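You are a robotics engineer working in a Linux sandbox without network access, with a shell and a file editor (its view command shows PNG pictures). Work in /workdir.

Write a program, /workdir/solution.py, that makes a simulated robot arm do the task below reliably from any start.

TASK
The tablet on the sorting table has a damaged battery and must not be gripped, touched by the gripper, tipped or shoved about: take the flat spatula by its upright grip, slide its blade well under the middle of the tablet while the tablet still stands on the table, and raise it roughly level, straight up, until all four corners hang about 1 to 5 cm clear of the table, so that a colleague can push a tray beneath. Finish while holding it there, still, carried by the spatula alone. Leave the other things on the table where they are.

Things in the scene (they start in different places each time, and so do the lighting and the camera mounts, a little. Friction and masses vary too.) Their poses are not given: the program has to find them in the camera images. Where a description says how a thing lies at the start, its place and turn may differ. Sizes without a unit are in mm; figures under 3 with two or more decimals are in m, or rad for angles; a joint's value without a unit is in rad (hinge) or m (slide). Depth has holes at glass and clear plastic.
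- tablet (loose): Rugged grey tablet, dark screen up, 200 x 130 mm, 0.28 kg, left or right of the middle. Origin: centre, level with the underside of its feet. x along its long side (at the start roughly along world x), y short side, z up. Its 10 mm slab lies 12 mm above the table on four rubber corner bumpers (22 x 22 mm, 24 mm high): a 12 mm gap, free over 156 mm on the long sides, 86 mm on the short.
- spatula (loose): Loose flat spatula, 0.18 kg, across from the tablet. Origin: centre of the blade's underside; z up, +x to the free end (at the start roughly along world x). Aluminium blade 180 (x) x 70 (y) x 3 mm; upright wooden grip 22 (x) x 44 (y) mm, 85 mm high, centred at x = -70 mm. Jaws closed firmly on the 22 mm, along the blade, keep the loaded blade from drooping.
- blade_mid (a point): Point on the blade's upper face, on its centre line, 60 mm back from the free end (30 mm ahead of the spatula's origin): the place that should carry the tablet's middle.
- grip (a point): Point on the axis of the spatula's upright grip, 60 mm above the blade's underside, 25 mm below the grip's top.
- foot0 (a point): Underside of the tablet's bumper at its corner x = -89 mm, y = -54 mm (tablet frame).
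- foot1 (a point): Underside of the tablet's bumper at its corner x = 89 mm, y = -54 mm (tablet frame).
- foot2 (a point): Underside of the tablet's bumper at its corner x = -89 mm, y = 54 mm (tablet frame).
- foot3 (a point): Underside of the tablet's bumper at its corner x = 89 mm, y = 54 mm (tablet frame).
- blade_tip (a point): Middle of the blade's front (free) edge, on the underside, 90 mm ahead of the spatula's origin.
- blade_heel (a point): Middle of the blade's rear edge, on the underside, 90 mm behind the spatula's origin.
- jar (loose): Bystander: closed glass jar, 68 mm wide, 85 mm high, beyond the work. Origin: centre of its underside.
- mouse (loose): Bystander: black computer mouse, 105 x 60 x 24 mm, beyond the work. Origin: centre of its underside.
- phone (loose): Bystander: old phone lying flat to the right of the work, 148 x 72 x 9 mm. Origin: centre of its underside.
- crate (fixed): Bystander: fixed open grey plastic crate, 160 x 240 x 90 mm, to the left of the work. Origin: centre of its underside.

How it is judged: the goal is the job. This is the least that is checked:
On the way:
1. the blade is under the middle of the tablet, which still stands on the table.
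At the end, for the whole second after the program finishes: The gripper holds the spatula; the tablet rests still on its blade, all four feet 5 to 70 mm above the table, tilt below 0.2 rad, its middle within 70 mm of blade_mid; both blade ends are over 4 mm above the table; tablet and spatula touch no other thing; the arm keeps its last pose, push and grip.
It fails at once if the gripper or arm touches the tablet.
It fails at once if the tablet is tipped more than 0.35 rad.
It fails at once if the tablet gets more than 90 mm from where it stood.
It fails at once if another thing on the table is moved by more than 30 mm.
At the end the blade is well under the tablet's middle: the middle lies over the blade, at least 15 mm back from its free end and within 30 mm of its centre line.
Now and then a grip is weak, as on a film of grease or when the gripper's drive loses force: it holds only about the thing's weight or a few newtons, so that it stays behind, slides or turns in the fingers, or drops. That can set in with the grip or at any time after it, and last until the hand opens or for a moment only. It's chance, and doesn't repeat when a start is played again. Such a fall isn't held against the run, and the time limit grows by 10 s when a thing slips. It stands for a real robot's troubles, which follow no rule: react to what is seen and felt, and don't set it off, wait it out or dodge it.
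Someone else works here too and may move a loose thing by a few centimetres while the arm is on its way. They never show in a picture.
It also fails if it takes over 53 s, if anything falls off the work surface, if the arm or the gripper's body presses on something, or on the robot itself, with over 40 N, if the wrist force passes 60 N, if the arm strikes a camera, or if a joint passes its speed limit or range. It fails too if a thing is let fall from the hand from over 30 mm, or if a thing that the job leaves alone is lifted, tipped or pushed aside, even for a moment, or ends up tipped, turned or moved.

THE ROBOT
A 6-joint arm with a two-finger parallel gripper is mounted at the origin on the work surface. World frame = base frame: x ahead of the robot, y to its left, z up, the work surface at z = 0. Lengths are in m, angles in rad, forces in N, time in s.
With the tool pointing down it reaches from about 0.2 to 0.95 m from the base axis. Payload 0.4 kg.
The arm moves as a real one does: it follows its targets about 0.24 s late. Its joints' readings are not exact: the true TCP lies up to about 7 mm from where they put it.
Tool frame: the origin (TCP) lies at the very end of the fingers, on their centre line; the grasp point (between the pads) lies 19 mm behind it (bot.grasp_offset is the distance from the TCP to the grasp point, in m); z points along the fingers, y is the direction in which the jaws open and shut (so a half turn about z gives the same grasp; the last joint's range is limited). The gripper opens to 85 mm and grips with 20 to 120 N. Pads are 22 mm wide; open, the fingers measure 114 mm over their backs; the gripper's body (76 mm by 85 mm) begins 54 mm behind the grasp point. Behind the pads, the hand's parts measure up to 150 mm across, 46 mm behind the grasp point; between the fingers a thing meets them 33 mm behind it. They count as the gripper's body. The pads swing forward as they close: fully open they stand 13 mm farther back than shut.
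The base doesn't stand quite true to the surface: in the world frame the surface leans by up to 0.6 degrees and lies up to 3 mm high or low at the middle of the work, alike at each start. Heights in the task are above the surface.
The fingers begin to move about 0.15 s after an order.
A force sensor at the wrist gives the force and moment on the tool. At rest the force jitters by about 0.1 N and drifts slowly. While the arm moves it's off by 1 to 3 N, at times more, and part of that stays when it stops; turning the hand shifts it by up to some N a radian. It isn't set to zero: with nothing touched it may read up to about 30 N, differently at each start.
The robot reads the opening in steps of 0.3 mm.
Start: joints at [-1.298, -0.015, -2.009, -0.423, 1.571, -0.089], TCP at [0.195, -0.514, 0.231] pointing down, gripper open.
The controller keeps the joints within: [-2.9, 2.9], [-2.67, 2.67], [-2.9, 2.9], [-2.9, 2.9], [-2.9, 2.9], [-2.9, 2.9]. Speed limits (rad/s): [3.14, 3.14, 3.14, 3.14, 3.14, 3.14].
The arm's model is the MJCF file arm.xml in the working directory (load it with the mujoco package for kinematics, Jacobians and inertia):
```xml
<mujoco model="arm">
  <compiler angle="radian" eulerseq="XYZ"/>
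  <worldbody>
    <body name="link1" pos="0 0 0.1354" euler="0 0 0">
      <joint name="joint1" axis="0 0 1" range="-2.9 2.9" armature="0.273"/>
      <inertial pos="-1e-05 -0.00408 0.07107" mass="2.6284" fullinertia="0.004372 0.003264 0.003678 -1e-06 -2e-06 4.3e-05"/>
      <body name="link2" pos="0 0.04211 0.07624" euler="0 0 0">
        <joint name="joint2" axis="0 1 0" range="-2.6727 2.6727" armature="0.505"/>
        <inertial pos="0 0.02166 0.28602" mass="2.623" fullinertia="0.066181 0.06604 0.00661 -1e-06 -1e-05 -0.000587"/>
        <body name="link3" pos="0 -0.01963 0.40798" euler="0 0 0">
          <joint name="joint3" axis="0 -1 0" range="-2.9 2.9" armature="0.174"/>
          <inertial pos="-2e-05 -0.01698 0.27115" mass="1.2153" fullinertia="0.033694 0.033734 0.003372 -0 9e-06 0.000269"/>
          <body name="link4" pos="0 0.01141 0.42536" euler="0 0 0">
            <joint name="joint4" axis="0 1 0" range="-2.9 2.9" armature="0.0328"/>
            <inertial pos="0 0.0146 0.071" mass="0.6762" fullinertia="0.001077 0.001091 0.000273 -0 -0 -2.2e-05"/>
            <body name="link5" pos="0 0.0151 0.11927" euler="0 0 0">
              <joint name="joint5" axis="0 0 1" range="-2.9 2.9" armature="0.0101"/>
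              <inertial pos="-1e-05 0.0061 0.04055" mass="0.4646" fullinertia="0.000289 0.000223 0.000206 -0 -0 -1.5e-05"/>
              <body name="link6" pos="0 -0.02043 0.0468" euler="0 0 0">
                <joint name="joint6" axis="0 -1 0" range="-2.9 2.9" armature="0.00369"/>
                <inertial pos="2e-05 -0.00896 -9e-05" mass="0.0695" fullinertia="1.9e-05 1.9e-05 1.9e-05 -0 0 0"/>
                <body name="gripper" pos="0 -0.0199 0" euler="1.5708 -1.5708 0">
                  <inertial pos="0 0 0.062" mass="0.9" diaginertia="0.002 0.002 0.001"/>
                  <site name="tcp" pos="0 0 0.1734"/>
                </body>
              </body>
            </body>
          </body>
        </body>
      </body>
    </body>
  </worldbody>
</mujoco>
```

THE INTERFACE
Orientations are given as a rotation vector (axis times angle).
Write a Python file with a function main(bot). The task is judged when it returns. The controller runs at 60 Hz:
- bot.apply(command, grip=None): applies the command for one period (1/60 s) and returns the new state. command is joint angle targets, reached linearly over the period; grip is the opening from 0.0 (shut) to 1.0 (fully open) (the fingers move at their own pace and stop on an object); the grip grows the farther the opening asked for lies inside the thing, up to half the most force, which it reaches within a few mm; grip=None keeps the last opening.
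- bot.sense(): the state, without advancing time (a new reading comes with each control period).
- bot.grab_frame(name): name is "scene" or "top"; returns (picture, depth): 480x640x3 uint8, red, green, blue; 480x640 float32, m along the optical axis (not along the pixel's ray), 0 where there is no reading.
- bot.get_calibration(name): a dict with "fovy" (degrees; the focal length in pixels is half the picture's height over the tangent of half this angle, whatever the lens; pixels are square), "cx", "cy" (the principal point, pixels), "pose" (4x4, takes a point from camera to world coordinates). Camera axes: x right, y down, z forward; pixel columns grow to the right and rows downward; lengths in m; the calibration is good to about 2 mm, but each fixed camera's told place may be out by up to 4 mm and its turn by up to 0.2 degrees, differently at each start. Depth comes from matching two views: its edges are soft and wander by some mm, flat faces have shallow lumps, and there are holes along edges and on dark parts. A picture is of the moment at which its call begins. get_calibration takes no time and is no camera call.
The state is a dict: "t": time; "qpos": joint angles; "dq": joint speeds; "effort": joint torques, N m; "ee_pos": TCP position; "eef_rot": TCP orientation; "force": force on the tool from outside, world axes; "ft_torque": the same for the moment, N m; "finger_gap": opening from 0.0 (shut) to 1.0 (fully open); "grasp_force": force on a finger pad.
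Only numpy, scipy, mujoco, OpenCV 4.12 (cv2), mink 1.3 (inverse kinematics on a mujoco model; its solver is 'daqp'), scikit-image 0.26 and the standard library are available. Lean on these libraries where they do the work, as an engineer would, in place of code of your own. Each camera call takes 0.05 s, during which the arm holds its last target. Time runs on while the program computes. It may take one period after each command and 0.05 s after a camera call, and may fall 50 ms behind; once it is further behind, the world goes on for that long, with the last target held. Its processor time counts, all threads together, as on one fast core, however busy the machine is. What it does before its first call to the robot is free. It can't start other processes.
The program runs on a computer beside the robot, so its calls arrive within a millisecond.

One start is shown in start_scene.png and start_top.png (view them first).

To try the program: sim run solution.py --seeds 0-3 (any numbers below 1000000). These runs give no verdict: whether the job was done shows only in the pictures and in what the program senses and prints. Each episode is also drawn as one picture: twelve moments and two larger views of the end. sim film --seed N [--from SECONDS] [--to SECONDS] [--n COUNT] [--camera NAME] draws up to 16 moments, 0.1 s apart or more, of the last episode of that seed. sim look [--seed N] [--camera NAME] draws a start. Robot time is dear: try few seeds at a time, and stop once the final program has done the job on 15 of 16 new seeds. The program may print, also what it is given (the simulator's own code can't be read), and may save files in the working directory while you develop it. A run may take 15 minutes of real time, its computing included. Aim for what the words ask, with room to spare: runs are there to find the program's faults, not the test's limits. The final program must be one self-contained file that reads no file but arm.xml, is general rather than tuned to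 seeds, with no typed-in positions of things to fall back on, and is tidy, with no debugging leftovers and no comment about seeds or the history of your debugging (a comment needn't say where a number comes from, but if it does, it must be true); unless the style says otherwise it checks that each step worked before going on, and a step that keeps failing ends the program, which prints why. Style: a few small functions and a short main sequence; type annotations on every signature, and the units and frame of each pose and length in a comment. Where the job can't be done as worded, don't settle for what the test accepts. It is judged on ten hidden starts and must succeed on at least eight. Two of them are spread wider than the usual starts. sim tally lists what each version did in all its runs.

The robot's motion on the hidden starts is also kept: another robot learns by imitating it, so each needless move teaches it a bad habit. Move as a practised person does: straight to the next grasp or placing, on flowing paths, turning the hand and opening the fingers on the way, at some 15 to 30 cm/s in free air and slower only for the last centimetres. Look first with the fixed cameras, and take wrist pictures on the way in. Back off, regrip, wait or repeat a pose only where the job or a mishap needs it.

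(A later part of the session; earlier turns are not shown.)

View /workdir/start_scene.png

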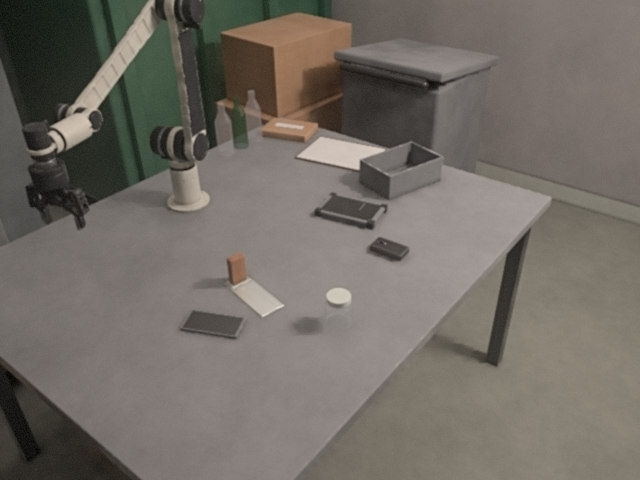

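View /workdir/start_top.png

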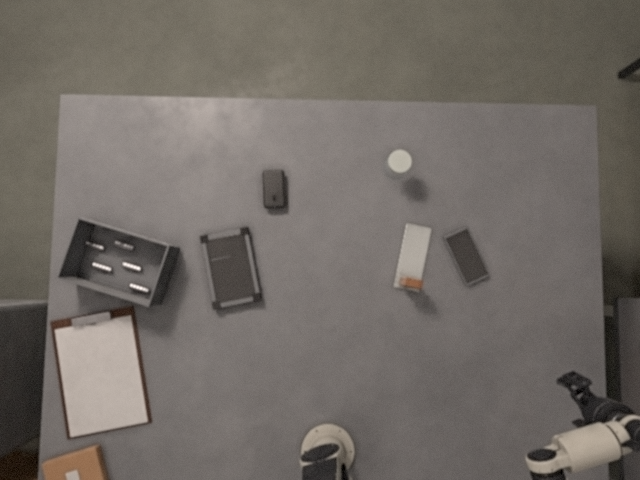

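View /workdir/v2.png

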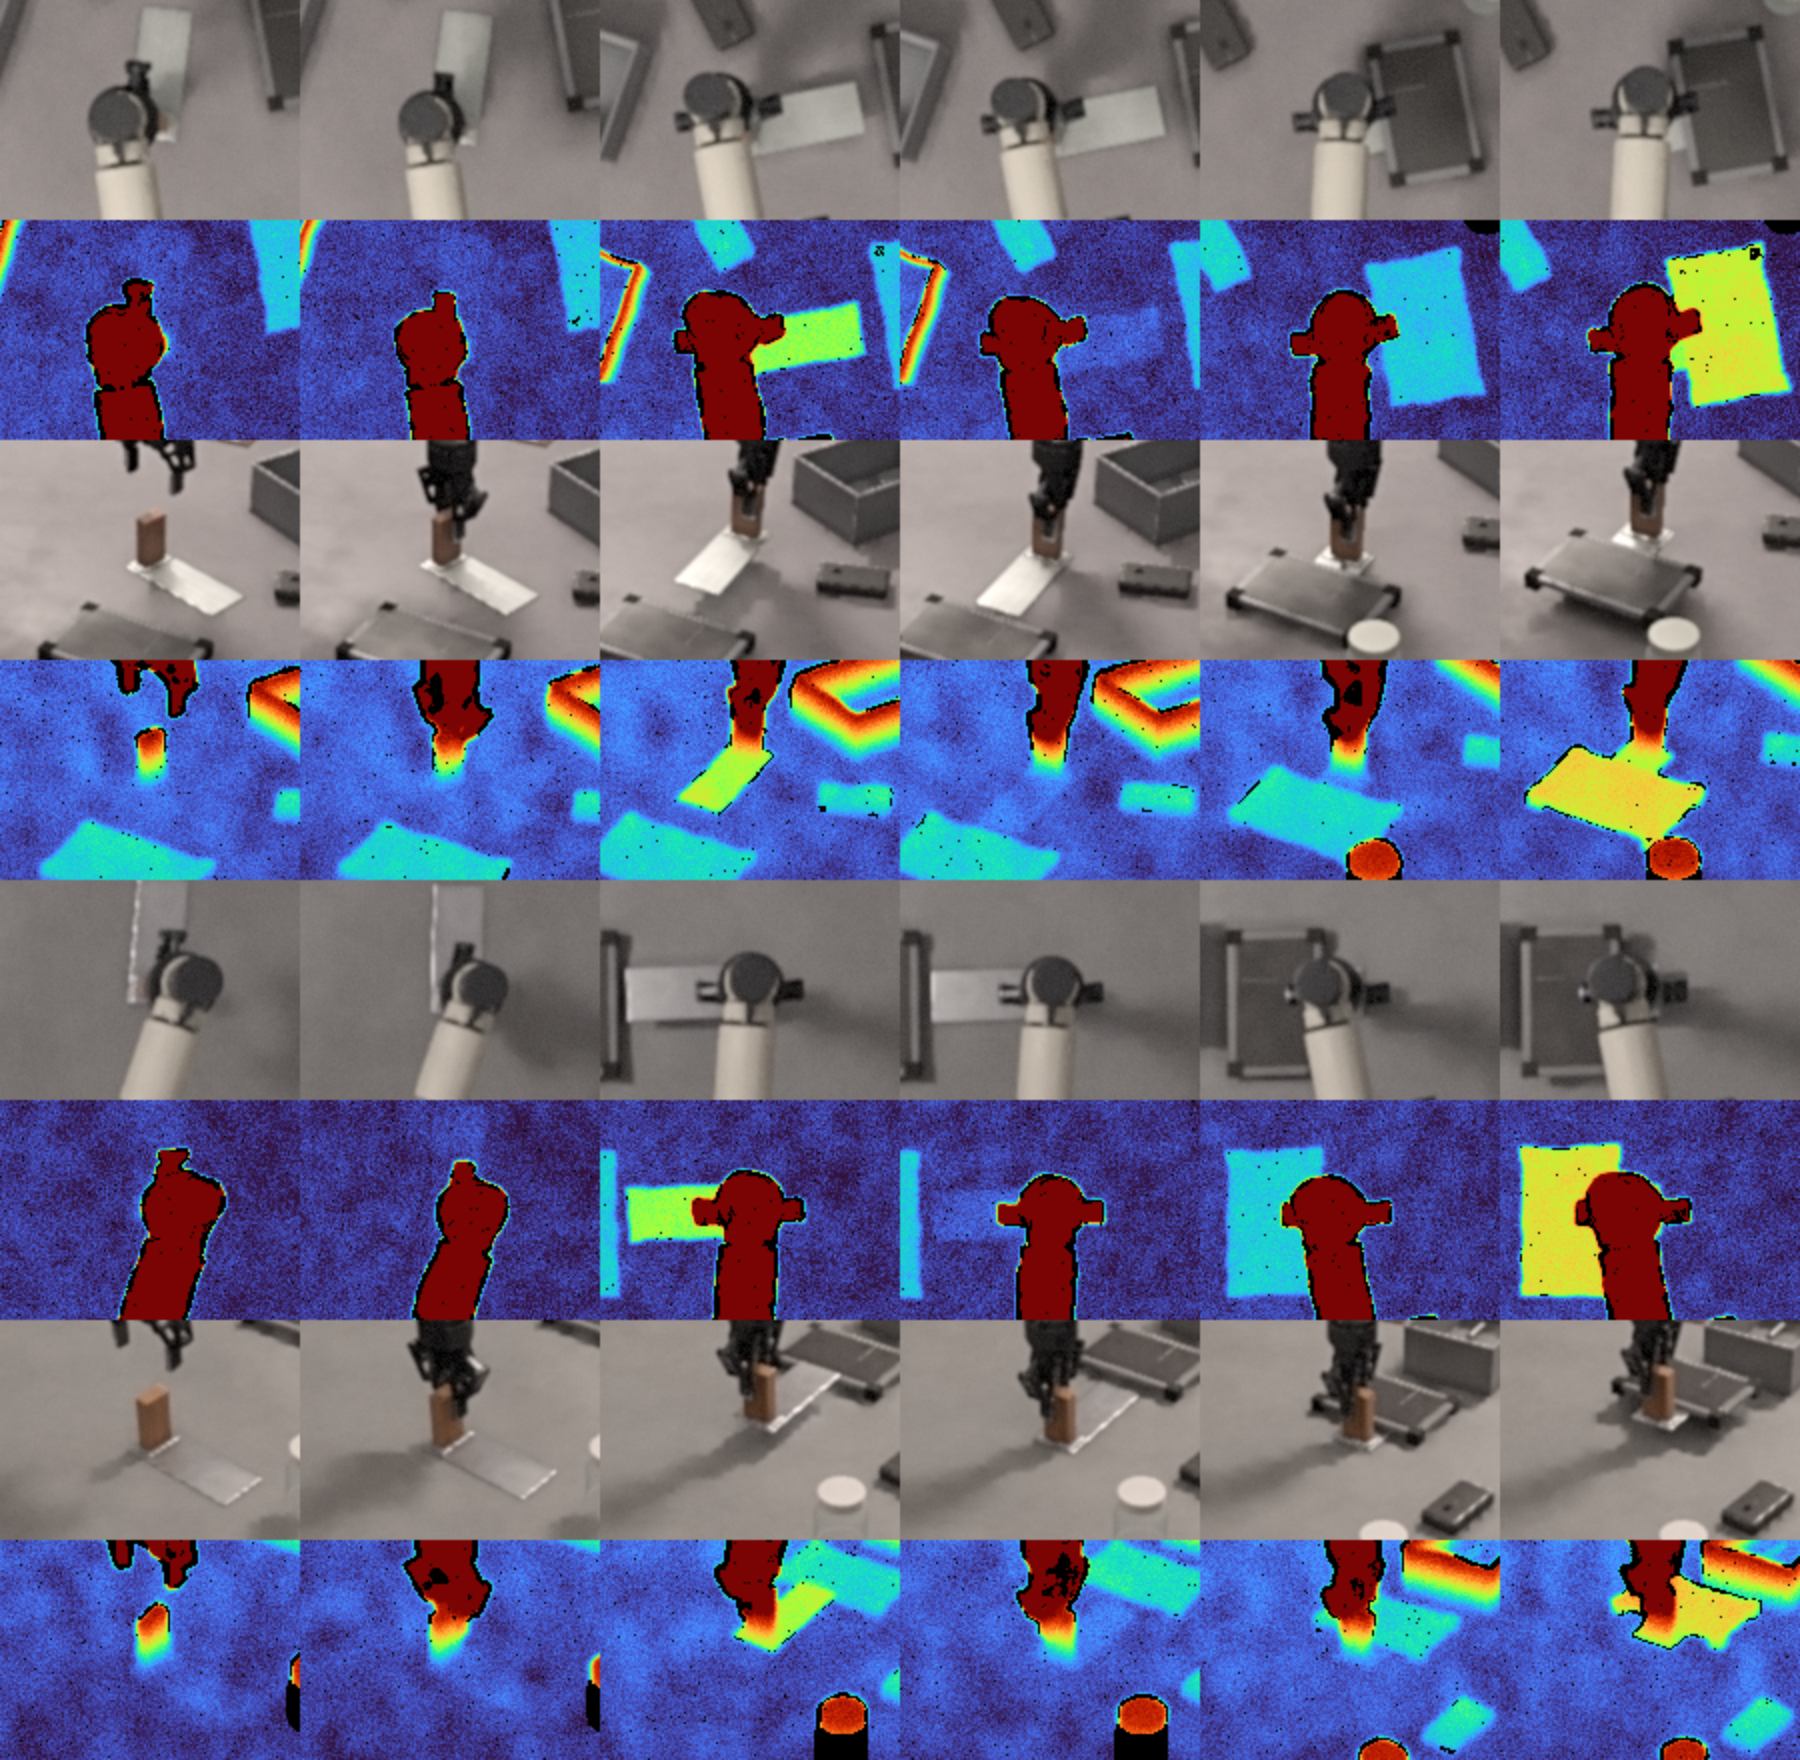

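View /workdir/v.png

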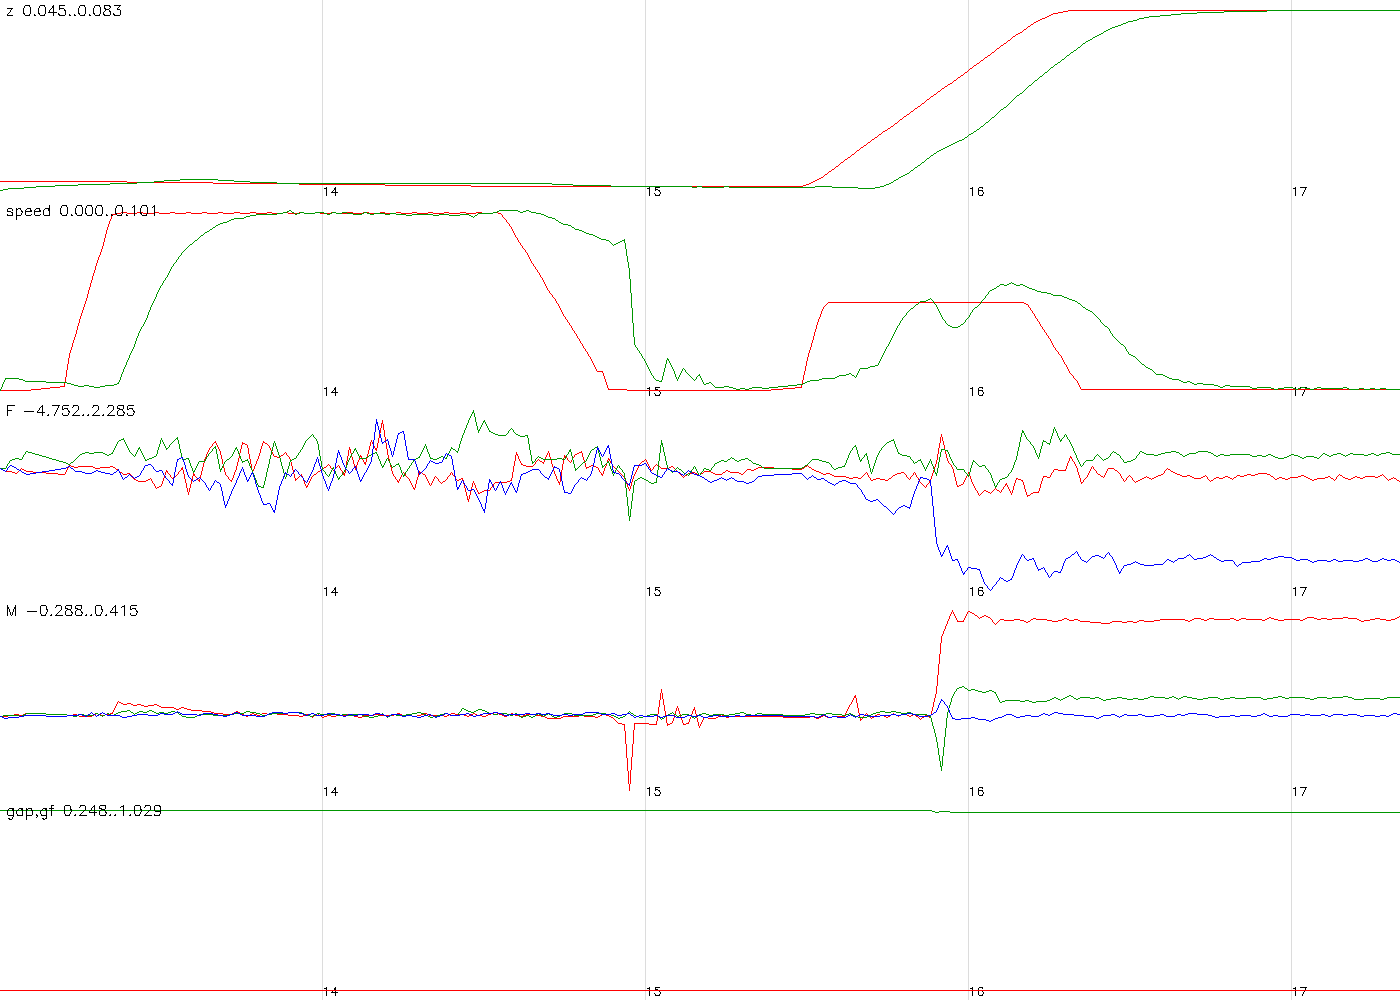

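```bash
cd /workdir; python3 - <<'E'
import pickle,numpy as np
L=pickle.load(open('data/r1.2267.pkl','rb'))['log']
for s in L[115:140:4]: print(round(s['t'],2),(s['ee_pos']-[.5116,-.122,.06]).round(3),np.linalg.norm(s['ee_pos']-[.5116,-.122,.06]).round(3))
E
cat > solution.py <<'E'
"""Take the spatula, slide its blade under a long side of the tablet and raise the tablet on it.

Units are m, rad, N and s. Unless said otherwise, places are in the table frame: the world frame, leant and
shifted a little so that the measured table top is z = 0. A "pose" is (x, y, z, yaw) in that frame.
  tablet pose:  its origin, yaw along its long side;
  spatula pose: where the grip's axis meets the blade's underside, yaw towards the free end;
  hand pose:    the spatula pose of a spatula held exactly as planned.
"""
from collections import deque
from dataclasses import dataclass, replace
from itertools import product
from typing import Any, Callable, Iterator, Optional

import cv2
import mink
import mujoco
import numpy as np
from scipy.interpolate import BSpline
from scipy.ndimage import gaussian_filter1d
from scipy.optimize import least_squares
from scipy.spatial.transform import Rotation

Array = np.ndarray
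Box = tuple[float, float, float]  # outline in a pose's own frame: rear x, front x, half width, m

MODEL = mujoco.MjModel.from_xml_path("arm.xml")
DT = 1 / 60              # control period, s
WORK_AREA = ((0.15, -0.65, -0.02), (0.95, 0.65, 0.11))  # lowest and highest x, y, z of things looked for, m

TABLET: Box = (-0.100, 0.100, 0.065)
BLADE: Box = (-0.020, 0.160, 0.035)
FINGERS: Box = (-0.070, 0.070, 0.025)
TABLET_TOP = 0.022       # screen above the feet, m
TABLET_GAP = 0.012       # slab's underside above the feet, m
BLADE_TOP = 0.003        # blade's thickness, m
BLADE_MID = 0.100        # blade_mid ahead of the grip's axis, m
GRIP_TOP = 0.085         # grip's top above the blade's underside, m
WOOD_MIDDLE = 0.049      # middle of the visible wood above the blade's underside, m
GRIP_WIDTH = 0.022       # along the blade, m
FULL_OPENING = 0.085     # between the pads, m

TCP_HEIGHT = 0.045       # finger ends above the blade's underside while holding, m
CARRY_HEIGHT = 0.048     # blade above the table while carried, m
CREEP_HEIGHT = 0.005     # blade above the table where feeling for the table begins, m
SLIDE_HEIGHT = 0.0035    # blade above the table while sliding in, m
ENTRY_GAP = 0.020        # from the blade's free end to the tablet before sliding in, m
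LIFT = 0.030             # tablet's feet above the table at the end, m
MARGIN = 0.020           # room wanted around other things, m
FREE_SPEED, CARRY_SPEED, SLIDE_SPEED, LIFT_SPEED, CREEP_SPEED = 0.28, 0.24, 0.10, 0.045, 0.015  # m/s
WRIST_RANGE = 2.75       # used range of the last joint, rad
ATTEMPTS = 5
LAST_START = 42.0        # no attempt begins later than this, s


class Mishap(Exception):
    """A step did not work; the text says why."""


# ---------------------------------------------------------------- geometry

def wrap(angle: float, period: float = 2 * np.pi) -> float:
    """The equivalent angle nearest to zero, rad."""
    return (angle + period / 2) % period - period / 2


def to_table(pose: Array, xy: Array) -> Array:
    """Points (..., 2) in the own frame of pose (..., 4), given in the table frame, m."""
    c, s, x, y = np.cos(pose[..., 3]), np.sin(pose[..., 3]), xy[..., 0], xy[..., 1]
    return np.stack([pose[..., 0] + c * x - s * y, pose[..., 1] + s * x + c * y], -1)


def to_local(pose: Array, xy: Array) -> Array:
    """Points (..., 2) in the table frame, given in the own frame of pose (..., 4), m."""
    c, s, x, y = np.cos(pose[..., 3]), np.sin(pose[..., 3]), xy[..., 0] - pose[..., 0], xy[..., 1] - pose[..., 1]
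    return np.stack([c * x + s * y, c * y - s * x], -1)


def shifted(pose: Array, x: float = 0.0, y: float = 0.0, z: float = 0.0, yaw: float = 0.0) -> Array:
    """The pose moved by x, y, z (m, its own frame) and then turned by yaw (rad)."""
    return np.r_[to_table(pose, np.array([x, y])), pose[2] + z, pose[3] + yaw]


def at_z(pose: Array, z: float) -> Array:
    """The pose at height z (m) above the table."""
    return np.r_[pose[:2], z, pose[3]]


def corners(pose: Array, box: Box, z: float = 0.0) -> Array:
    """The box's four corners at z (m) above the pose: (4, 3), table frame, m."""
    rear, front, half = box
    xy = to_table(pose, np.array([[rear, -half], [front, -half], [front, half], [rear, half]]))
    return np.c_[xy, np.full(4, pose[2] + z)]


def outside(pose: Array, box: Box, xy: Array) -> Array:
    """How far table-frame points (..., 2) lie outside the box's outline, m; negative within."""
    local = to_local(pose, xy)
    return np.maximum(np.maximum(box[0] - local[..., 0], local[..., 0] - box[1]), abs(local[..., 1]) - box[2])


def differs(a: Array, b: Array) -> bool:
    """Whether two sightings (poses) of a thing lie farther apart than the cameras' noise."""
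    return np.linalg.norm((a - b)[:2]) > 0.005 or abs(wrap(a[3] - b[3])) > 0.08


def fit_plane(points: Array, cuts: tuple[float, ...]) -> Array:
    """(a, b, c) of z = a x + b y + c through points (n, 3; m), dropping those beyond each cut (m) in turn."""
    terms = np.c_[points[:, :2], np.ones(len(points))]
    plane = np.array([0.0, 0.0, np.median(points[:, 2])])
    for cut in cuts:
        near = abs(points[:, 2] - terms @ plane) < cut
        plane = np.linalg.lstsq(terms[near], points[near, 2], rcond=None)[0]
    return plane


def plane_frame(plane: Array) -> Array:
    """4x4 that takes points from a frame lying in the nearly level plane (a, b, c) to the world frame, m."""
    frame = np.eye(4)
    frame[:3, :3] = Rotation.from_rotvec([plane[1], -plane[0], 0.0]).as_matrix()
    frame[2, 3] = plane[2]
    return frame


# ---------------------------------------------------------------- seeing

@dataclass
class View:
    """One picture with its depth; all arrays are 480 x 640."""
    camera: "Camera"
    colour: Array  # red, green, blue
    points: Array  # x, y, z, table frame, m
    usable: Array  # has a depth reading in the work area and is not hidden
    hidden: Array  # covered by the robot, or left out on purpose

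    def without(self, hull: Array) -> "View":
        """The view with the convex hull of points (n, 3; table frame, m) hidden."""
        outline = cv2.convexHull(self.camera.project(hull).round().astype(np.int32))
        cover = grown(cv2.fillConvexPoly(np.zeros(self.hidden.shape, np.uint8), outline, 1), 3)
        return replace(self, usable=self.usable & ~cover, hidden=self.hidden | cover)


class Camera:
    """A fixed camera, levelled against the table top in its own first picture."""

    def __init__(self, bot: Any, name: str) -> None:
        self.bot, self.name = bot, name
        told = bot.get_calibration(name)
        self.focal = 240 / np.tan(np.radians(told["fovy"]) / 2)  # pixels
        self.centre = np.array([told["cx"], told["cy"]])         # pixels
        self.pose = np.array(told["pose"])                       # camera to world frame, m
        pixels = np.dstack(np.meshgrid(np.arange(640), np.arange(480)))
        self.rays = np.insert((pixels - self.centre) / self.focal, 2, 1.0, -1).astype(np.float32)  # camera frame
        frame = bot.grab_frame(name)
        view = self.view(frame)
        points = view.points[::3, ::3][view.usable[::3, ::3]]
        self.plane = fit_plane(points, (0.010, 0.006, 0.004, 0.004))    # the table top, world frame
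        self.pose = np.linalg.inv(plane_frame(self.plane)) @ self.pose  # from here on camera to table frame, m
        self.first = self.view(frame)

    def view(self, frame: Optional[tuple[Array, Array]] = None) -> View:
        """The view of a frame (picture, depth), by default a new one. What is taller than all things is the robot."""
        colour, depth = frame or self.bot.grab_frame(self.name)
        points = cv2.transform(self.rays * depth[..., None], self.pose[:3])
        hidden = grown((depth > 0) & (points[..., 2] > WORK_AREA[1][2]), 3)
        return View(self, colour, points, (cv2.inRange(points, *WORK_AREA) > 0) & ~hidden, hidden)

    def project(self, points: Array) -> Array:
        """Pixel (column, row) of each table-frame point (..., 3; m)."""
        local = (points - self.pose[:3, 3]) @ self.pose[:3, :3]
        return self.centre + self.focal * local[..., :2] / local[..., 2:]

    def at_height(self, points: Array, z: float) -> Array:
        """x, y where the lines of sight to points (..., 3) cross height z: table frame, m."""
        eye = self.pose[:3, 3]
        return eye[:2] + (points[..., :2] - eye[:2]) * (z - eye[2]) / (points[..., 2:] - eye[2])


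def grown(mask: Array, pixels: int) -> Array:
    """The mask widened on all sides."""
    return cv2.dilate(mask.astype(np.uint8), np.ones((2 * pixels + 1,) * 2, np.uint8)) > 0


def blobs(mask: Array, least: int) -> Iterator[Array]:
    """The mask of each connected patch of at least that many pixels."""
    count, labels, stats, _ = cv2.connectedComponentsWithStats(mask.astype(np.uint8))
    return (labels == i for i in range(1, count) if stats[i, cv2.CC_STAT_AREA] >= least)


def band(view: View, low: float, high: float) -> Array:
    """Mask of the patches between two heights (m), without the thin rims of taller things."""
    z = view.points[..., 2]
    mask = cv2.medianBlur((view.usable & (z > low) & (z < high)).astype(np.uint8), 3)
    return cv2.morphologyEx(mask, cv2.MORPH_OPEN, np.ones((5, 5), np.uint8)) > 0


def footprint(view: View, pose: Array, box: Box, top: float, inset: float) -> Array:
    """Mask of the usable pixels that look at the box's top face, top (m) above the pose and shrunk by inset (m)."""
    outline = view.camera.project(corners(pose, (box[0] + inset, box[1] - inset, box[2] - inset), top))
    return view.usable & (cv2.fillConvexPoly(np.zeros((480, 640), np.uint8), outline.round().astype(np.int32), 1) > 0)


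def fit_outline(view: View, patch: Array, guess: Array, box: Box, top: float) -> Array:
    """Pose of a box whose top face, top (m) above the pose, covers the patch and none of the lower pixels around."""
    height = guess[2] + top
    rim = patch & view.usable & grown(~patch, 4)
    around = grown(patch, 4) & ~patch & view.usable & (view.points[..., 2] < height / 2)
    xy = view.camera.at_height(np.r_[view.points[rim], view.points[around]], height)
    sign = np.r_[np.ones(rim.sum()), -np.ones(around.sum())]

    def misfit(x_y_yaw: Array) -> Array:
        return np.maximum(sign * outside(np.insert(x_y_yaw, 2, 0.0), box, xy) + 0.002, 0.0)

    fit = least_squares(misfit, guess[[0, 1, 3]], loss="cauchy", f_scale=0.005, x_scale=[1, 1, 10], max_nfev=15)
    return np.insert(fit.x, 2, guess[2])


def find_tablet(view: View, last: Optional[Array] = None) -> Array:
    """Pose of the standing tablet. Given its last pose, a part of it is enough."""
    mask = band(view, TABLET_TOP / 2, TABLET_TOP + 0.012)
    for patch in blobs(mask, 500):
        xy = view.camera.at_height(view.points[patch & view.usable], TABLET_TOP)
        centre, size, degrees = cv2.minAreaRect(xy.astype(np.float32))
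        if abs(max(size) - 2 * TABLET[1]) < 0.025 and abs(min(size) - 2 * TABLET[2]) < 0.025:
            near = 0.0 if last is None else last[3]
            yaw = near + wrap(np.radians(degrees + 90 * (size[1] > size[0])) - near, np.pi)
            return fit_outline(view, patch, np.array([*centre, 0.0, yaw]), TABLET, TABLET_TOP)
    if last is not None:
        patch = mask & footprint(view, last, TABLET, TABLET_TOP, -0.04)
        if patch.sum() > 500:
            return fit_outline(view, patch, last, TABLET, TABLET_TOP)
    raise Mishap("the tablet is not to be seen")


def find_grip(view: View) -> Optional[Array]:
    """x, y (table frame, m) of the upright wooden grip, or None if it is not in full view."""
    warmth = view.colour[..., 0] / (view.colour[..., 2] + np.float32(1))
    wood = warmth > 1.2 * np.median(warmth[::4, ::4][view.usable[::4, ::4]])
    camera = view.camera
    for patch in blobs(wood & (view.colour[..., 0] > 45) & grown(view.usable | view.hidden, 2), 60):
        z = view.points[patch & view.usable][:, 2]
        whole = 30 < len(z) < 1200 and (patch & view.hidden).sum() < 0.15 * patch.sum()
        if whole and abs(np.percentile(z, 90) - GRIP_TOP) < 0.018:
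            return camera.at_height(camera.pose[:3] @ np.r_[camera.rays[patch].mean(0), 1.0], WOOD_MIDDLE)
    return None


def blade_edges(view: View, poses: Array) -> Array:
    """For each spatula pose (n, 4), how well the picture shows edges along the blade's outline, 0 to 1."""
    along, across = np.linspace(0.02, 0.155, 16), np.linspace(-0.03, 0.03, 7)  # spatula pose's frame, m
    outline = np.array([(x, y) for y in (BLADE[2], -BLADE[2]) for x in along] + [(BLADE[1], y) for y in across])
    normals = np.repeat([[0, 1], [0, -1], [1, 0]], [16, 16, 7], axis=0)
    xy = to_table(poses[:, None], outline + np.array([-0.004, 0.0, 0.004])[:, None, None, None] * normals)
    pixels = view.camera.project(np.insert(xy, 2, BLADE_TOP, -1)).astype(np.float32).reshape(-1, len(outline), 2)
    inner, edge, outer = np.split(np.log(cv2.remap(view.colour, pixels, None, cv2.INTER_LINEAR) + 10.0), 3)
    seen = ~np.any(np.split(cv2.remap(view.hidden.astype(np.uint8), pixels, None, cv2.INTER_NEAREST), 3), axis=0)
    contrast = np.linalg.norm(inner - outer, axis=-1) + np.linalg.norm(edge - (inner + outer) / 2, axis=-1)
    return (np.tanh(contrast / 0.2) * seen).sum(1) / np.maximum(seen.sum(1), 20)


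def find_spatula(view: View, last_yaw: Optional[float] = None) -> Optional[Array]:
    """Pose of the spatula lying on the table, or None. It keeps last_yaw (rad) if the blade shows no clear edges."""
    grip = find_grip(view)
    if grip is None:
        return None
    yaws = np.radians(np.arange(-180, 180)) if last_yaw is None else last_yaw + np.radians(np.arange(-60, 61))
    poses = np.c_[np.tile([*grip, 0.0], (len(yaws), 1)), yaws]
    score = gaussian_filter1d(blade_edges(view, poses), 1.0)
    clear = last_yaw is None or score.max() > np.median(score) + 0.2
    return poses[np.argmax(score)] if clear else np.r_[grip, 0.0, last_yaw]


def find_obstacles(view: View, tablet: Array, spatula: Array) -> Array:
    """Points (n, 3; table frame, m), about 1 cm apart, on all things other than the tablet and the spatula."""
    points = view.points[::3, ::3][(band(view, 0.0055, WORK_AREA[1][2]) & view.usable)[::3, ::3]]
    xy = points[:, :2]
    return points[(outside(tablet, TABLET, xy) > 0.010) & (outside(spatula, BLADE, xy) > 0.010)]


def measure_face(view: View, pose: Array, box: Box, top: float) -> tuple[Array, float]:
    """Heights above the table (m) of the corners of a box's top face, top (m) above the pose, and its tilt (rad)."""
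    points = view.points[footprint(view, pose, box, top, 0.015)]
    if len(points) < 60:
        raise Mishap("the arm hides what it carries")
    plane = fit_plane(points, (0.02, 0.01, 0.006))
    return corners(pose, box)[:, :2] @ plane[:2] + plane[2], float(np.hypot(*plane[:2]))


# ---------------------------------------------------------------- moving

def curve(controls: list[Array], count: int = 200) -> Array:
    """Poses (count, 4) along the B-spline that runs from the first to the last of the control poses."""
    degree = min(3, len(controls) - 1)
    knots = np.r_[np.zeros(degree), np.linspace(0, 1, len(controls) - degree + 1), np.ones(degree)]
    return BSpline(knots, np.array(controls), degree)(np.linspace(0, 1, count))


def travel(path: Array) -> Array:
    """Distance along the path (n, 4) to each of its poses, m; a turn counts as the way of the blade's middle."""
    return np.r_[0, np.cumsum(np.linalg.norm(np.diff(path, axis=0) * [1, 1, 1, BLADE_MID], axis=1) + 1e-9)]


def timed(path: Array, start_speed: float, speed: float, end_speed: float) -> Array:
    """One pose per control period along the path (n, 4); speeds in m/s."""
    length = travel(path)
    along = np.linspace(0, length[-1], 400)
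    middle = (along[1:] + along[:-1]) / 2
    speeding_up = np.sqrt(start_speed ** 2 + 2 * min(0.7, 4 * speed) * middle)
    slowing_down = np.sqrt(end_speed ** 2 + 2 * min(0.4, 2 * speed) * (length[-1] - middle))
    clock = np.r_[0, np.cumsum(np.diff(along) / np.minimum(speed, np.minimum(speeding_up, slowing_down)))]
    ticks = np.interp(np.linspace(0, clock[-1], int(clock[-1] / DT) + 2)[1:], clock, along)
    return np.stack([np.interp(ticks, length, column) for column in path.T], 1)


def bent(path: Array, goal: Array, above: float = -np.inf) -> Array:
    """The path bent to end at goal's x, y and yaw; the bend is complete before it sinks below a height (m)."""
    count = max(int((path[:, 2] > above).sum()), 1)
    path = np.r_[np.tile(path[0], (max(8 - count, 0), 1)), path]
    share = np.minimum(np.arange(len(path)) / (max(count, 8) - 1), 1.0)[:, None]
    return path + share ** 2 * (3 - 2 * share) * (goal - path[-1]) * [1, 1, 0, 1]


class Arm:
    """Moves the hand, pointing square to the table, and watches the fingers and the wrist sensor on the way."""

    def __init__(self, bot: Any, table: Array) -> None:
        self.bot, self.table = bot, table  # table: 4x4, table frame to world frame, m
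        self.state = bot.sense()
        self.recent = deque([self.state] * 24, maxlen=24)
        self.joints = mink.Configuration(MODEL, self.state["qpos"])
        self.task = mink.FrameTask("tcp", "site", position_cost=1.0, orientation_cost=0.3)
        self.limits = [mink.ConfigurationLimit(MODEL)]
        self.flip = 0.0                    # 0 or pi, rad: which jaw faces the blade's free end
        self.holding = False
        self.speed = 0.0                   # of the ordered pose, m/s
        self.target = self.pose()          # hand pose last ordered

    def wrist(self, pose: Array, flip: float) -> float:
        """Roughly the last joint's angle (rad) at a hand pose."""
        return wrap(np.arctan2(pose[1], pose[0]) - 0.1 - np.pi / 2 - pose[3] - flip)

    def unwound(self, pose: Array) -> Array:
        """The hand pose with whole turns added to its yaw, so that blending such poses never winds up the wrist."""
        yaw = np.arctan2(pose[1], pose[0]) - 0.1 - np.pi / 2 - self.flip - self.wrist(pose, self.flip)
        return np.r_[pose[:3], yaw]

    def pose(self) -> Array:
        """The hand pose that the joints report."""
        tcp = np.linalg.solve(self.table, np.r_[self.state["ee_pos"], 1.0])
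        jaws = Rotation.from_rotvec(self.state["eef_rot"]).as_matrix()[:, 1]
        return self.unwound(np.array([tcp[0], tcp[1], tcp[2] - TCP_HEIGHT, np.arctan2(jaws[1], jaws[0]) - self.flip]))

    def felt(self, name: str, periods: int = 24) -> Array:
        """Median of a state reading over the last control periods."""
        return np.median([state[name] for state in self.recent][-periods:], axis=0)

    def push(self) -> Array:
        """Sudden change of the force on the tool, world axes, N."""
        return self.felt("force", 3) - self.felt("force")

    def step(self, pose: Array, grip: Optional[float] = None) -> None:
        """Order a hand pose for one control period."""
        c, s = np.cos(pose[3] + self.flip), np.sin(pose[3] + self.flip)
        tcp = np.array([[-s, c, 0, pose[0]], [c, s, 0, pose[1]], [0, 0, -1, pose[2] + TCP_HEIGHT], [0, 0, 0, 1]])
        self.task.set_target(mink.SE3.from_matrix(self.table @ tcp))
        for _ in range(2):
            velocity = mink.solve_ik(self.joints, [self.task], DT, "daqp", damping=1e-6, limits=self.limits)
            self.joints.integrate_inplace(velocity, DT)
        self.speed = travel(np.array([self.target, pose]))[-1] / DT
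        self.state, self.target = self.bot.apply(self.joints.q, grip), pose
        self.recent.append(self.state)
        if self.holding and not self.grips():
            raise Mishap("the fingers lost their hold on the spatula")

    def grips(self) -> bool:
        """Whether the fingers press firmly on something as wide as the spatula's grip."""
        return abs(self.felt("finger_gap", 5) * FULL_OPENING - GRIP_WIDTH) < 0.004 and self.felt("grasp_force", 5) > 25

    def follow(self, path: Array, speed: float, until: Callable[[], bool] = lambda: False,
               end_speed: float = 0.0, most_push: float = 10.0) -> Array:
        """Follow a path of hand poses (speeds in m/s, force in N); if stopped by until, returns what is left of it."""
        poses = timed(path, self.speed, speed, end_speed)
        for i, pose in enumerate(poses):
            self.step(pose)
            if np.linalg.norm(self.push()) > most_push:
                raise Mishap("the hand ran into something")
            if until():
                break
        return np.r_[poses[i:], poses[-1:]]

    def stay(self, seconds: float, until: Callable[[], bool] = lambda: False, grip: Optional[float] = None) -> None:
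        """Keep the ordered pose for at most so long."""
        for _ in range(round(seconds / DT)):
            self.step(self.target, grip)
            if until():
                break

    def halt(self) -> None:
        """Stop where the hand is now instead of where it was ordered to."""
        self.target = self.pose()
        self.step(self.target)


# ---------------------------------------------------------------- planning

def clearance(path: Array, obstacles: Array, over: bool = True) -> float:
    """Least room (m) between points (n, 3; table frame) and blade or fingers along a path; with over, also above."""
    poses, xy = path[:, None], obstacles[:, :2]
    headroom = poses[..., 2] - obstacles[:, 2]
    blade = np.maximum(outside(poses, BLADE, xy), headroom if over else -np.inf)
    fingers = np.maximum(outside(poses, FINGERS, xy), headroom + TCP_HEIGHT)
    return float(np.minimum(blade, fingers).min(initial=MARGIN))


def slide_ends(tablet: Array, heading: float) -> tuple[Array, Array]:
    """Spatula poses before and after sliding in, for a heading (rad) of the blade in the tablet's frame."""
    inside = shifted(at_z(shifted(tablet, yaw=heading), 0.0), -BLADE_MID)
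    to_edge = (TABLET[2] + BLADE[2] * abs(np.cos(heading))) / abs(np.sin(heading))  # from the tablet's middle, m
    return shifted(inside, BLADE_MID - BLADE[1] - to_edge - ENTRY_GAP), inside


def choose_heading(arm: Arm, spatula: Array, tablet: Array, obstacles: Array,
                   flips: tuple[float, ...]) -> tuple[float, float]:
    """The blade's heading (rad, tablet frame) for the nearest free way in under a long side, and the hand's flip."""
    options = []
    for side, skew, flip in product((-1, 1), np.radians([0, -10, 10, -20, 20]), flips):
        heading = side * np.pi / 2 + skew
        entry, inside = slide_ends(tablet, heading)
        wrists = np.array([arm.wrist(pose, flip) for pose in (spatula, entry, inside)])
        room = clearance(np.array([entry, inside]), obstacles)
        if room > 0.006 and abs(wrists).max() < WRIST_RANGE and 0.25 < np.hypot(*entry[:2]) < 0.85:
            turning = abs(np.diff(np.r_[arm.state["qpos"][5], wrists])).sum()
            cost = np.linalg.norm((entry - spatula)[:2]) + 0.05 * turning + 0.5 * abs(skew) + 30 * (MARGIN - room)
            options.append((cost, heading, flip))
    if not options:
        raise Mishap("there is no room for the spatula at either long side of the tablet")
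    return min(options)[1:]


def carry_path(start: Array, entry: Array, tablet: Array, obstacles: Array) -> Array:
    """Hand poses from start to just above entry: a short arc, past rather than over things where that is easy."""
    grid = np.mgrid[TABLET[0]:TABLET[1]:11j, -TABLET[2]:TABLET[2]:7j].reshape(2, -1).T
    obstacles = np.r_[obstacles, np.insert(to_table(tablet, grid), 2, TABLET_TOP + 0.002, 1)]
    options = []
    for z, back, turned in product((CARRY_HEIGHT, 0.125), (0.0, 0.08, 0.16, 0.3), (0.5, 0.15, 0.85)):
        via = np.r_[(start + entry)[:2] / 2 - [back, 0.0], z, start[3] + turned * (entry[3] - start[3])]
        controls = [start, at_z(start, z), via, at_z(entry, z), at_z(entry, CREEP_HEIGHT)]
        path = curve(controls, 24)
        options.append((travel(path)[-1], path, controls))
    best, least_cost = None, np.inf
    for length, path, controls in sorted(options, key=lambda option: option[0]):
        if length < least_cost and np.hypot(path[:, 0], path[:, 1]).min() > 0.25:
            room = clearance(path[2:-2], obstacles)
            cost = length + 30 * max(0.015 - room, 0.0) + 0.08 * (clearance(path, obstacles, over=False) < 0.005)
            if room > 0.003 and cost < least_cost:
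                best, least_cost = controls, cost
    if best is None:
        raise Mishap("there is no free way for the spatula to the tablet")
    return curve(best)


# ---------------------------------------------------------------- the job

class Job:
    """The steps of the job, and what is known about the table between them."""

    def __init__(self, bot: Any) -> None:
        self.top, self.side = Camera(bot, "top"), Camera(bot, "scene")
        self.arm = Arm(bot, plane_frame((self.top.plane + self.side.plane) / 2))
        self.tablet = find_tablet(self.top.first)     # tablet pose
        self.spatula = find_spatula(self.top.first)   # spatula pose while it lies on the table
        if self.spatula is None:
            raise Mishap("the spatula is not to be seen")
        grip = find_grip(self.side.first)
        if grip is not None:
            self.side.pose[:2, 3] += self.spatula[:2] - grip  # both cameras now agree on the grip's place
        self.obstacles = find_obstacles(self.top.first, self.tablet, self.spatula)  # table frame, m
        self.heading, self.arm.flip = choose_heading(self.arm, self.spatula, self.tablet, self.obstacles, (0.0, np.pi))
        self.arm.target = self.arm.pose()
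        self.in_hand = np.zeros(2)   # x, y of the spatula pose in the hand pose's frame, m
        self.floor = 0.0             # z of the hand pose when the blade lies on the table, m
        self.inserted = False        # the blade is at least partly under the tablet

    def hand_ends(self) -> list[Array]:
        """Hand poses before and after sliding in."""
        return [self.arm.unwound(shifted(pose, *-self.in_hand)) for pose in slide_ends(self.tablet, self.heading)]

    def track_tablet(self, view: View) -> None:
        """Take over the tablet's pose from a view, if it was moved."""
        seen = find_tablet(view, self.tablet)
        if differs(seen, self.tablet):
            self.tablet = seen

    def track_spatula(self, camera: Camera) -> bool:
        """Take over the lying spatula's pose from a new picture, if it was moved; False if it is not seen."""
        view = camera.view()
        seen = find_spatula(view.without(corners(self.tablet, TABLET, TABLET_TOP)) if camera is self.top else view,
                            self.spatula[3])
        if seen is not None and self.inserted:
            seen[3] = self.spatula[3]
        if seen is not None and differs(seen, self.spatula):
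            self.spatula = seen
        return seen is not None

    def track_blade(self, view: View) -> None:
        """Check that the carried blade is level and as high as the hand has raised it, and note how it sits."""
        hand = self.arm.pose()
        blade = shifted(hand, *self.in_hand)
        heights, tilt = measure_face(view, blade, BLADE, BLADE_TOP)
        if abs(heights[1:3].mean() - BLADE_TOP - hand[2]) > 0.010 or tilt > 0.2:
            raise Mishap("the spatula slid or turned in the fingers")
        patch = band(view, hand[2] - 0.007, hand[2] + 0.013) & footprint(view, blade, BLADE, BLADE_TOP, -0.03)
        if hand[2] > 0.034 and patch.sum() > 150:
            seen = fit_outline(view, patch, blade, BLADE, BLADE_TOP)
            self.in_hand = to_local(hand, shifted(seen, BLADE_MID)[:2]) - [BLADE_MID, 0.0]

    def reach(self) -> None:
        """Bring the open fingers down around the grip, looking once more just above it."""
        arm = self.arm
        grasp = arm.unwound(self.spatula)
        high = arm.target[2]
        path = curve([arm.target, at_z(grasp, 0.85 * high), at_z(grasp, 0.5 * high), grasp])
        if high > 0.1:
            path = arm.follow(path, FREE_SPEED, until=lambda: arm.target[2] < 0.07)
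            self.track_spatula(self.side)
            path = bent(path, arm.unwound(self.spatula), above=GRIP_TOP - TCP_HEIGHT)
        arm.follow(path, FREE_SPEED)

    def grasp(self) -> Optional[Array]:
        """Close the fingers, meanwhile planning the way to the tablet: hand poses, or None if it is there already."""
        arm = self.arm
        self.in_hand, self.floor = np.zeros(2), 0.0
        arm.step(arm.target, grip=0.0)
        path = None if self.inserted else self.plan_carry()
        arm.stay(1.2, until=arm.grips)
        if not arm.grips():
            raise Mishap("the fingers did not close firmly on the grip")
        arm.holding = True
        return path

    def plan_carry(self) -> Optional[Array]:
        """Look again and plan the way to the tablet: hand poses, or None if the blade lies ready before it."""
        view = self.top.view()
        self.track_tablet(view)
        columns, rows = self.top.project(self.obstacles).round().astype(int).clip(0, [639, 479]).T
        unseen = self.obstacles[view.hidden[rows, columns]]
        fingers = np.r_[corners(self.arm.target, FINGERS, TCP_HEIGHT), corners(self.arm.target, FINGERS, 0.13)]
        self.obstacles = np.r_[unseen, find_obstacles(view.without(fingers), self.tablet, self.spatula)]
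        self.heading, _ = choose_heading(self.arm, self.spatula, self.tablet, self.obstacles, (self.arm.flip,))
        entry = self.hand_ends()[0]
        if travel(np.array([self.arm.target, entry]))[-1] < 0.015:
            return None
        return carry_path(self.arm.target, entry, self.tablet, self.obstacles)

    def carry(self, path: Array) -> None:
        """Carry the spatula to the tablet's side, checking on it once it is up and again before it goes down."""
        arm = self.arm
        for due in (lambda: arm.pose()[2] > 0.028, lambda: arm.target[2] < min(0.038, arm.pose()[2])):
            path = arm.follow(path, CARRY_SPEED, until=due, end_speed=CREEP_SPEED)
            view = self.top.view()
            self.track_blade(view)
            self.track_tablet(view.without(corners(shifted(arm.pose(), *self.in_hand), BLADE)))
            path = bent(path, self.hand_ends()[0], above=TABLET_TOP + 0.004)
        arm.follow(path, CARRY_SPEED, end_speed=CREEP_SPEED)

    def touch_table(self) -> None:
        """Lower the blade until it is felt on the table, which tells how high to slide it."""
        arm = self.arm
        arm.follow(np.array([arm.target, at_z(arm.target, -0.011)]), CREEP_SPEED, end_speed=CREEP_SPEED,
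                   until=lambda: arm.pose()[2] < 0.012 and arm.push()[2] > 2.5)
        self.floor = arm.pose()[2]
        if arm.push()[2] <= 2.5 or abs(self.floor) > 0.005:
            raise Mishap("the blade did not meet the table where it should")

    def slide_in(self) -> None:
        """Slide the blade under the tablet's middle, following the tablet by eye and stopping at any resistance."""
        arm = self.arm
        z = self.floor + SLIDE_HEIGHT
        start, goal = at_z(arm.target, z), at_z(self.hand_ends()[1], z)
        behind = to_local(goal, start[:2])[0]  # along the blade, m
        path = curve([arm.target, start, shifted(goal, 0.9 * behind), shifted(goal, 0.7 * behind), goal])
        path = arm.follow(path, SLIDE_SPEED, until=lambda: arm.target[2] > z - 0.001, most_push=25.0)
        self.inserted = True
        free_moment: list[Array] = []

        def stop_at(distance: float) -> bool:
            if not free_moment and arm.pose()[2] > z - 0.0015:
                free_moment.append(arm.felt("ft_torque", 3))
            if free_moment and np.linalg.norm(arm.felt("ft_torque", 7) - free_moment[0]) > 0.35:
                raise Mishap("the blade met resistance on its way under the tablet")
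            return np.linalg.norm((arm.target - path[-1])[:2]) < distance

        for distance in (1.0, 0.09, 0.03):
            path = arm.follow(path, SLIDE_SPEED, until=lambda: stop_at(distance), most_push=25.0)
            self.track_tablet(self.top.view())
            path = bent(path, self.hand_ends()[1])
        arm.follow(path, SLIDE_SPEED, until=lambda: stop_at(0.0))

    def tablet_sag(self) -> tuple[float, Array]:
        """From a new picture: how far the raised tablet hangs lower than it should, and its feet's heights, m."""
        raised = at_z(self.tablet, self.arm.pose()[2] - self.floor + BLADE_TOP - TABLET_GAP)
        heights, tilt = measure_face(self.top.view(), raised, TABLET, TABLET_TOP)
        feet = heights - TABLET_TOP
        if tilt > 0.1 or raised[2] - feet.mean() > 0.010:
            raise Mishap("the tablet does not rise level with the hand")
        return raised[2] - feet.mean(), feet

    def lift(self) -> None:
        """Raise the tablet straight up and check that it hangs level, clear and still."""
        arm = self.arm
        path = np.array([arm.target, at_z(arm.target, self.floor + TABLET_GAP - BLADE_TOP + LIFT)])
        path = arm.follow(path, LIFT_SPEED, until=lambda: arm.pose()[2] > self.floor + 0.024)
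        self.tablet_sag()
        arm.follow(path, LIFT_SPEED)
        arm.stay(0.2)
        sag_before, _ = self.tablet_sag()
        arm.stay(0.3)
        sag, feet = self.tablet_sag()
        if abs(sag - sag_before) > 0.002 or feet.min() < 0.012 or feet.max() > 0.048:
            raise Mishap("the tablet does not hang still and clear of the table")
        arm.stay(0.05)
        print(f"done: the tablet's feet hang {feet.min() * 1000:.0f} to {feet.max() * 1000:.0f} mm above the table")

    def let_go(self) -> None:
        """After a mishap: set down what is still between the fingers, open them and rise clear of the grip."""
        arm = self.arm
        was_holding, arm.holding = arm.holding, False
        arm.halt()
        if was_holding:
            self.spatula = at_z(shifted(arm.target, *self.in_hand), 0.0)
        if was_holding and arm.state["finger_gap"] * FULL_OPENING > GRIP_WIDTH / 2 and arm.target[2] > self.floor:
            arm.follow(np.array([arm.target, at_z(arm.target, self.floor)]), 0.035, most_push=40.0,
                       until=lambda: arm.push()[2] > 6.0)
            arm.stay(0.3, until=lambda: arm.push()[2] > 6.0)
            arm.halt()
        arm.stay(1.0, until=lambda: arm.state["finger_gap"] > 0.6, grip=1.0)
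        arm.follow(np.array([arm.target, at_z(arm.target, max(arm.target[2], 0.085))]), FREE_SPEED, most_push=40.0)
        arm.stay(0.15)

    def find_again(self) -> None:
        """Find the spatula after letting go of it; if the side camera cannot, draw back for the top camera."""
        arm = self.arm
        if self.track_spatula(self.side):
            return
        back = np.r_[arm.target[:2] * max(1 - 0.16 / np.hypot(*arm.target[:2]), 0.5), 0.13, arm.target[3]]
        arm.follow(curve([arm.target, at_z(arm.target, 0.13), back]), FREE_SPEED)
        arm.stay(0.25)
        if not self.track_spatula(self.top):
            raise Mishap("the spatula is not to be seen standing on its blade")

    def attempt(self) -> None:
        """The whole job, from wherever the spatula lies now."""
        self.reach()
        path = self.grasp()
        if path is not None:
            self.carry(path)
            self.touch_table()
        self.slide_in()
        self.lift()


def main(bot: Any) -> None:
    """Do the job; after a mishap let go of the spatula and take it anew."""
    try:
        job = Job(bot)
        for attempt in range(1, ATTEMPTS + 1):
            try:
                return job.attempt()
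            except Mishap as mishap:
                print(f"{bot.sense()['t']:.1f} s: {mishap}")
                job.let_go()
                if attempt == ATTEMPTS or bot.sense()["t"] > LAST_START:
                    raise
                job.find_again()
    except Mishap as mishap:
        print(f"giving up: {mishap}")
E
cat > dev.py <<'E'

_main=main
def _wrap(cls,name,show):
    f=getattr(cls,name)
    def g(self,*a,**k):
        try: r=f(self,*a,**k); return r
        finally: print('  %.2f %s'%(self.arm.state['t'],name),show(self))
    setattr(cls,name,g)
R=lambda a:np.round(np.array(a)*1e3,1).tolist()
_wrap(Job,'__init__',lambda s:(R(s.spatula),R(s.tablet),round(s.heading,2),len(s.obstacles)))
_wrap(Job,'track_spatula',lambda s:R(s.spatula))
_wrap(Job,'grasp',lambda s:(round(s.heading,2),R(s.tablet),round(s.arm.state['finger_gap'],3),round(s.arm.state['grasp_force'])))
_wrap(Job,'touch_table',lambda s:(R(s.floor),'inhand',R(s.in_hand)))
_wrap(Job,'slide_in',lambda s:R(s.tablet))
_mf=measure_face
def measure_face(v,p,b,t):
    h,tl=_mf(v,p,b,t); print('     face',R(p[2]),R(h-t-p[2]),round(tl,3)); return h,tl
def main(bot):
    bot=Rec(bot)
    try: _main(bot)
    finally: bot.save()
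E
cat solution.py rec.py dev.py > exp.py; sim run exp.py --seeds 0-3
```

```text
2.03 [-0.061 -0.073  0.114] 0.149
2.1 [-0.051 -0.061  0.11 ] 0.136
2.17 [-0.042 -0.05   0.105] 0.124
2.23 [-0.034 -0.04   0.101] 0.114
2.3 [-0.027 -0.03   0.096] 0.104
2.37 [-0.021 -0.022  0.091] 0.096
2.43 [-0.015 -0.016  0.086] 0.089
seed 0: ran (10.23 s)
  peaks (forces smoothed over 0.04 s; joint_speed as a share of its limit): {'wrist_N': 8.83, 'joint_speed': 0.34}
  printed:
      0.10 __init__ ([495.9, -236.3, 0.0, 261.8], [572.8, 101.4, 0.0, -382.5], np.float64(1.57), 766)
      1.83 track_spatula [495.9, -236.3, 0.0, 261.8]
      3.10 grasp (np.float64(1.57), [572.8, 101.4, 0.0, -382.5], 0.248, 63)
         face 30.1 [-2.2, -1.9, -0.5, -0.9] 0.02
         face 46.0 [2.2, 0.0, -2.5, -0.3] 0.038
      5.08 touch_table (0.1, 'inhand', [3.8, -1.4])
      7.08 slide_in [572.8, 101.4, 0.0, -382.5]
         face 15.2 [1.6, -0.6, -0.8, 1.5] 0.011
         face 29.3 [1.3, -0.1, -0.4, 1.0] 0.007
         face 29.9 [1.2, 0.1, -0.1, 1.0] 0.006
    done: the tablet's feet hang 30 to 31 mm above the table
    key 1.2009
seed 1: ran (11.33 s)
  peaks (forces smoothed over 0.04 s; joint_speed as a share of its limit): {'wrist_N': 5.93, 'joint_speed': 0.57}
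  printed:
      0.10 __init__ ([475.4, 113.8, 0.0, -157.1], [594.0, -93.8, 0.0, 159.0], np.float64(-1.57), 633)
      2.93 track_spatula [475.4, 113.8, 0.0, -157.1]
      4.22 grasp (np.float64(-1.57), [594.0, -93.8, 0.0, 159.0], 0.248, 63)
         face 28.8 [-1.9, -4.4, -2.8, -0.3] 0.026
         face 44.8 [-0.9, -2.7, -4.4, -2.6] 0.027
      6.20 touch_table (1.2, 'inhand', [-14.1, -8.2])
      8.18 slide_in [594.0, -93.8, 0.0, 159.0]
         face 15.8 [1.5, -1.7, -2.0, 1.2] 0.016
         face 29.3 [0.5, -1.7, -0.5, 1.6] 0.014
         face 29.9 [1.2, -1.4, -1.1, 1.5] 0.013
    done: the tablet's feet hang 29 to 31 mm above the table
    key 1.2236
seed 2: ran (10.87 s)
  peaks (forces smoothed over 0.04 s; joint_speed as a share of its limit): {'wrist_N': 7.81, 'joint_speed': 0.47}; upsets: ['spatula was moved 19 mm at 2.1 s']
  printed:
      0.10 __init__ ([511.6, -122.1, 0.0, -34.9], [521.0, 263.6, 0.0, 36.7], np.float64(1.57), 683)
      2.17 track_spatula [528.3, -130.8, 0.0, -69.8]
      3.47 grasp (np.float64(1.57), [521.0, 263.6, 0.0, 36.7], 0.248, 61)
         face 29.3 [-4.2, -1.1, -0.8, -3.9] 0.018
         face 45.0 [-1.7, -1.3, -0.6, -1.0] 0.011
      5.72 touch_table (0.6, 'inhand', [4.0, -1.6])
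      7.72 slide_in [521.0, 263.6, 0.0, 36.7]
         face 15.3 [2.2, 0.3, -0.5, 1.4] 0.011
         face 29.3 [3.9, 1.4, -0.8, 1.6] 0.021
         face 29.9 [2.6, 1.1, -0.3, 1.1] 0.013
    done: the tablet's feet hang 30 to 32 mm above the table
    key 1.2267
seed 3: ran (11.3 s)
  peaks (forces smoothed over 0.04 s; joint_speed as a share of its limit): {'wrist_N': 9.33, 'joint_speed': 0.59}; upsets: ['spatula was moved 25 mm at 2.4 s']
  printed:
      0.10 __init__ ([565.8, 96.5, 0.0, -349.1], [581.4, -95.6, 0.0, 143.8], np.float64(-1.57), 567)
      3.00 track_spatula [553.1, 117.4, 0.0, -349.1]
      4.33 grasp (np.float64(-1.57), [581.4, -95.6, 0.0, 143.8], 0.248, 61)
         face 28.4 [-0.2, -1.5, -3.7, -2.4] 0.031
         face 42.1 [-4.7, -1.3, 1.0, -2.4] 0.038
      6.15 touch_table (0.8, 'inhand', [-2.5, -3.5])
      8.15 slide_in [581.4, -95.6, 0.0, 143.8]
         face 15.2 [1.6, 1.0, -0.0, 0.5] 0.009
         face 29.3 [1.1, 1.3, 0.8, 0.6] 0.004
         face 29.9 [0.9, 0.9, 0.4, 0.4] 0.004
    done: the tablet's feet hang 30 to 31 mm above the table
    key 1.2279
seed 0 drawn, picture: /workdir/pics/film_12_0.png
seed 1 drawn, picture: /workdir/pics/film_12_1.png
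seed 2 drawn, picture: /workdir/pics/film_12_2.png
seed 3 drawn, picture: /workdir/pics/film_12_3.png
4 run
```

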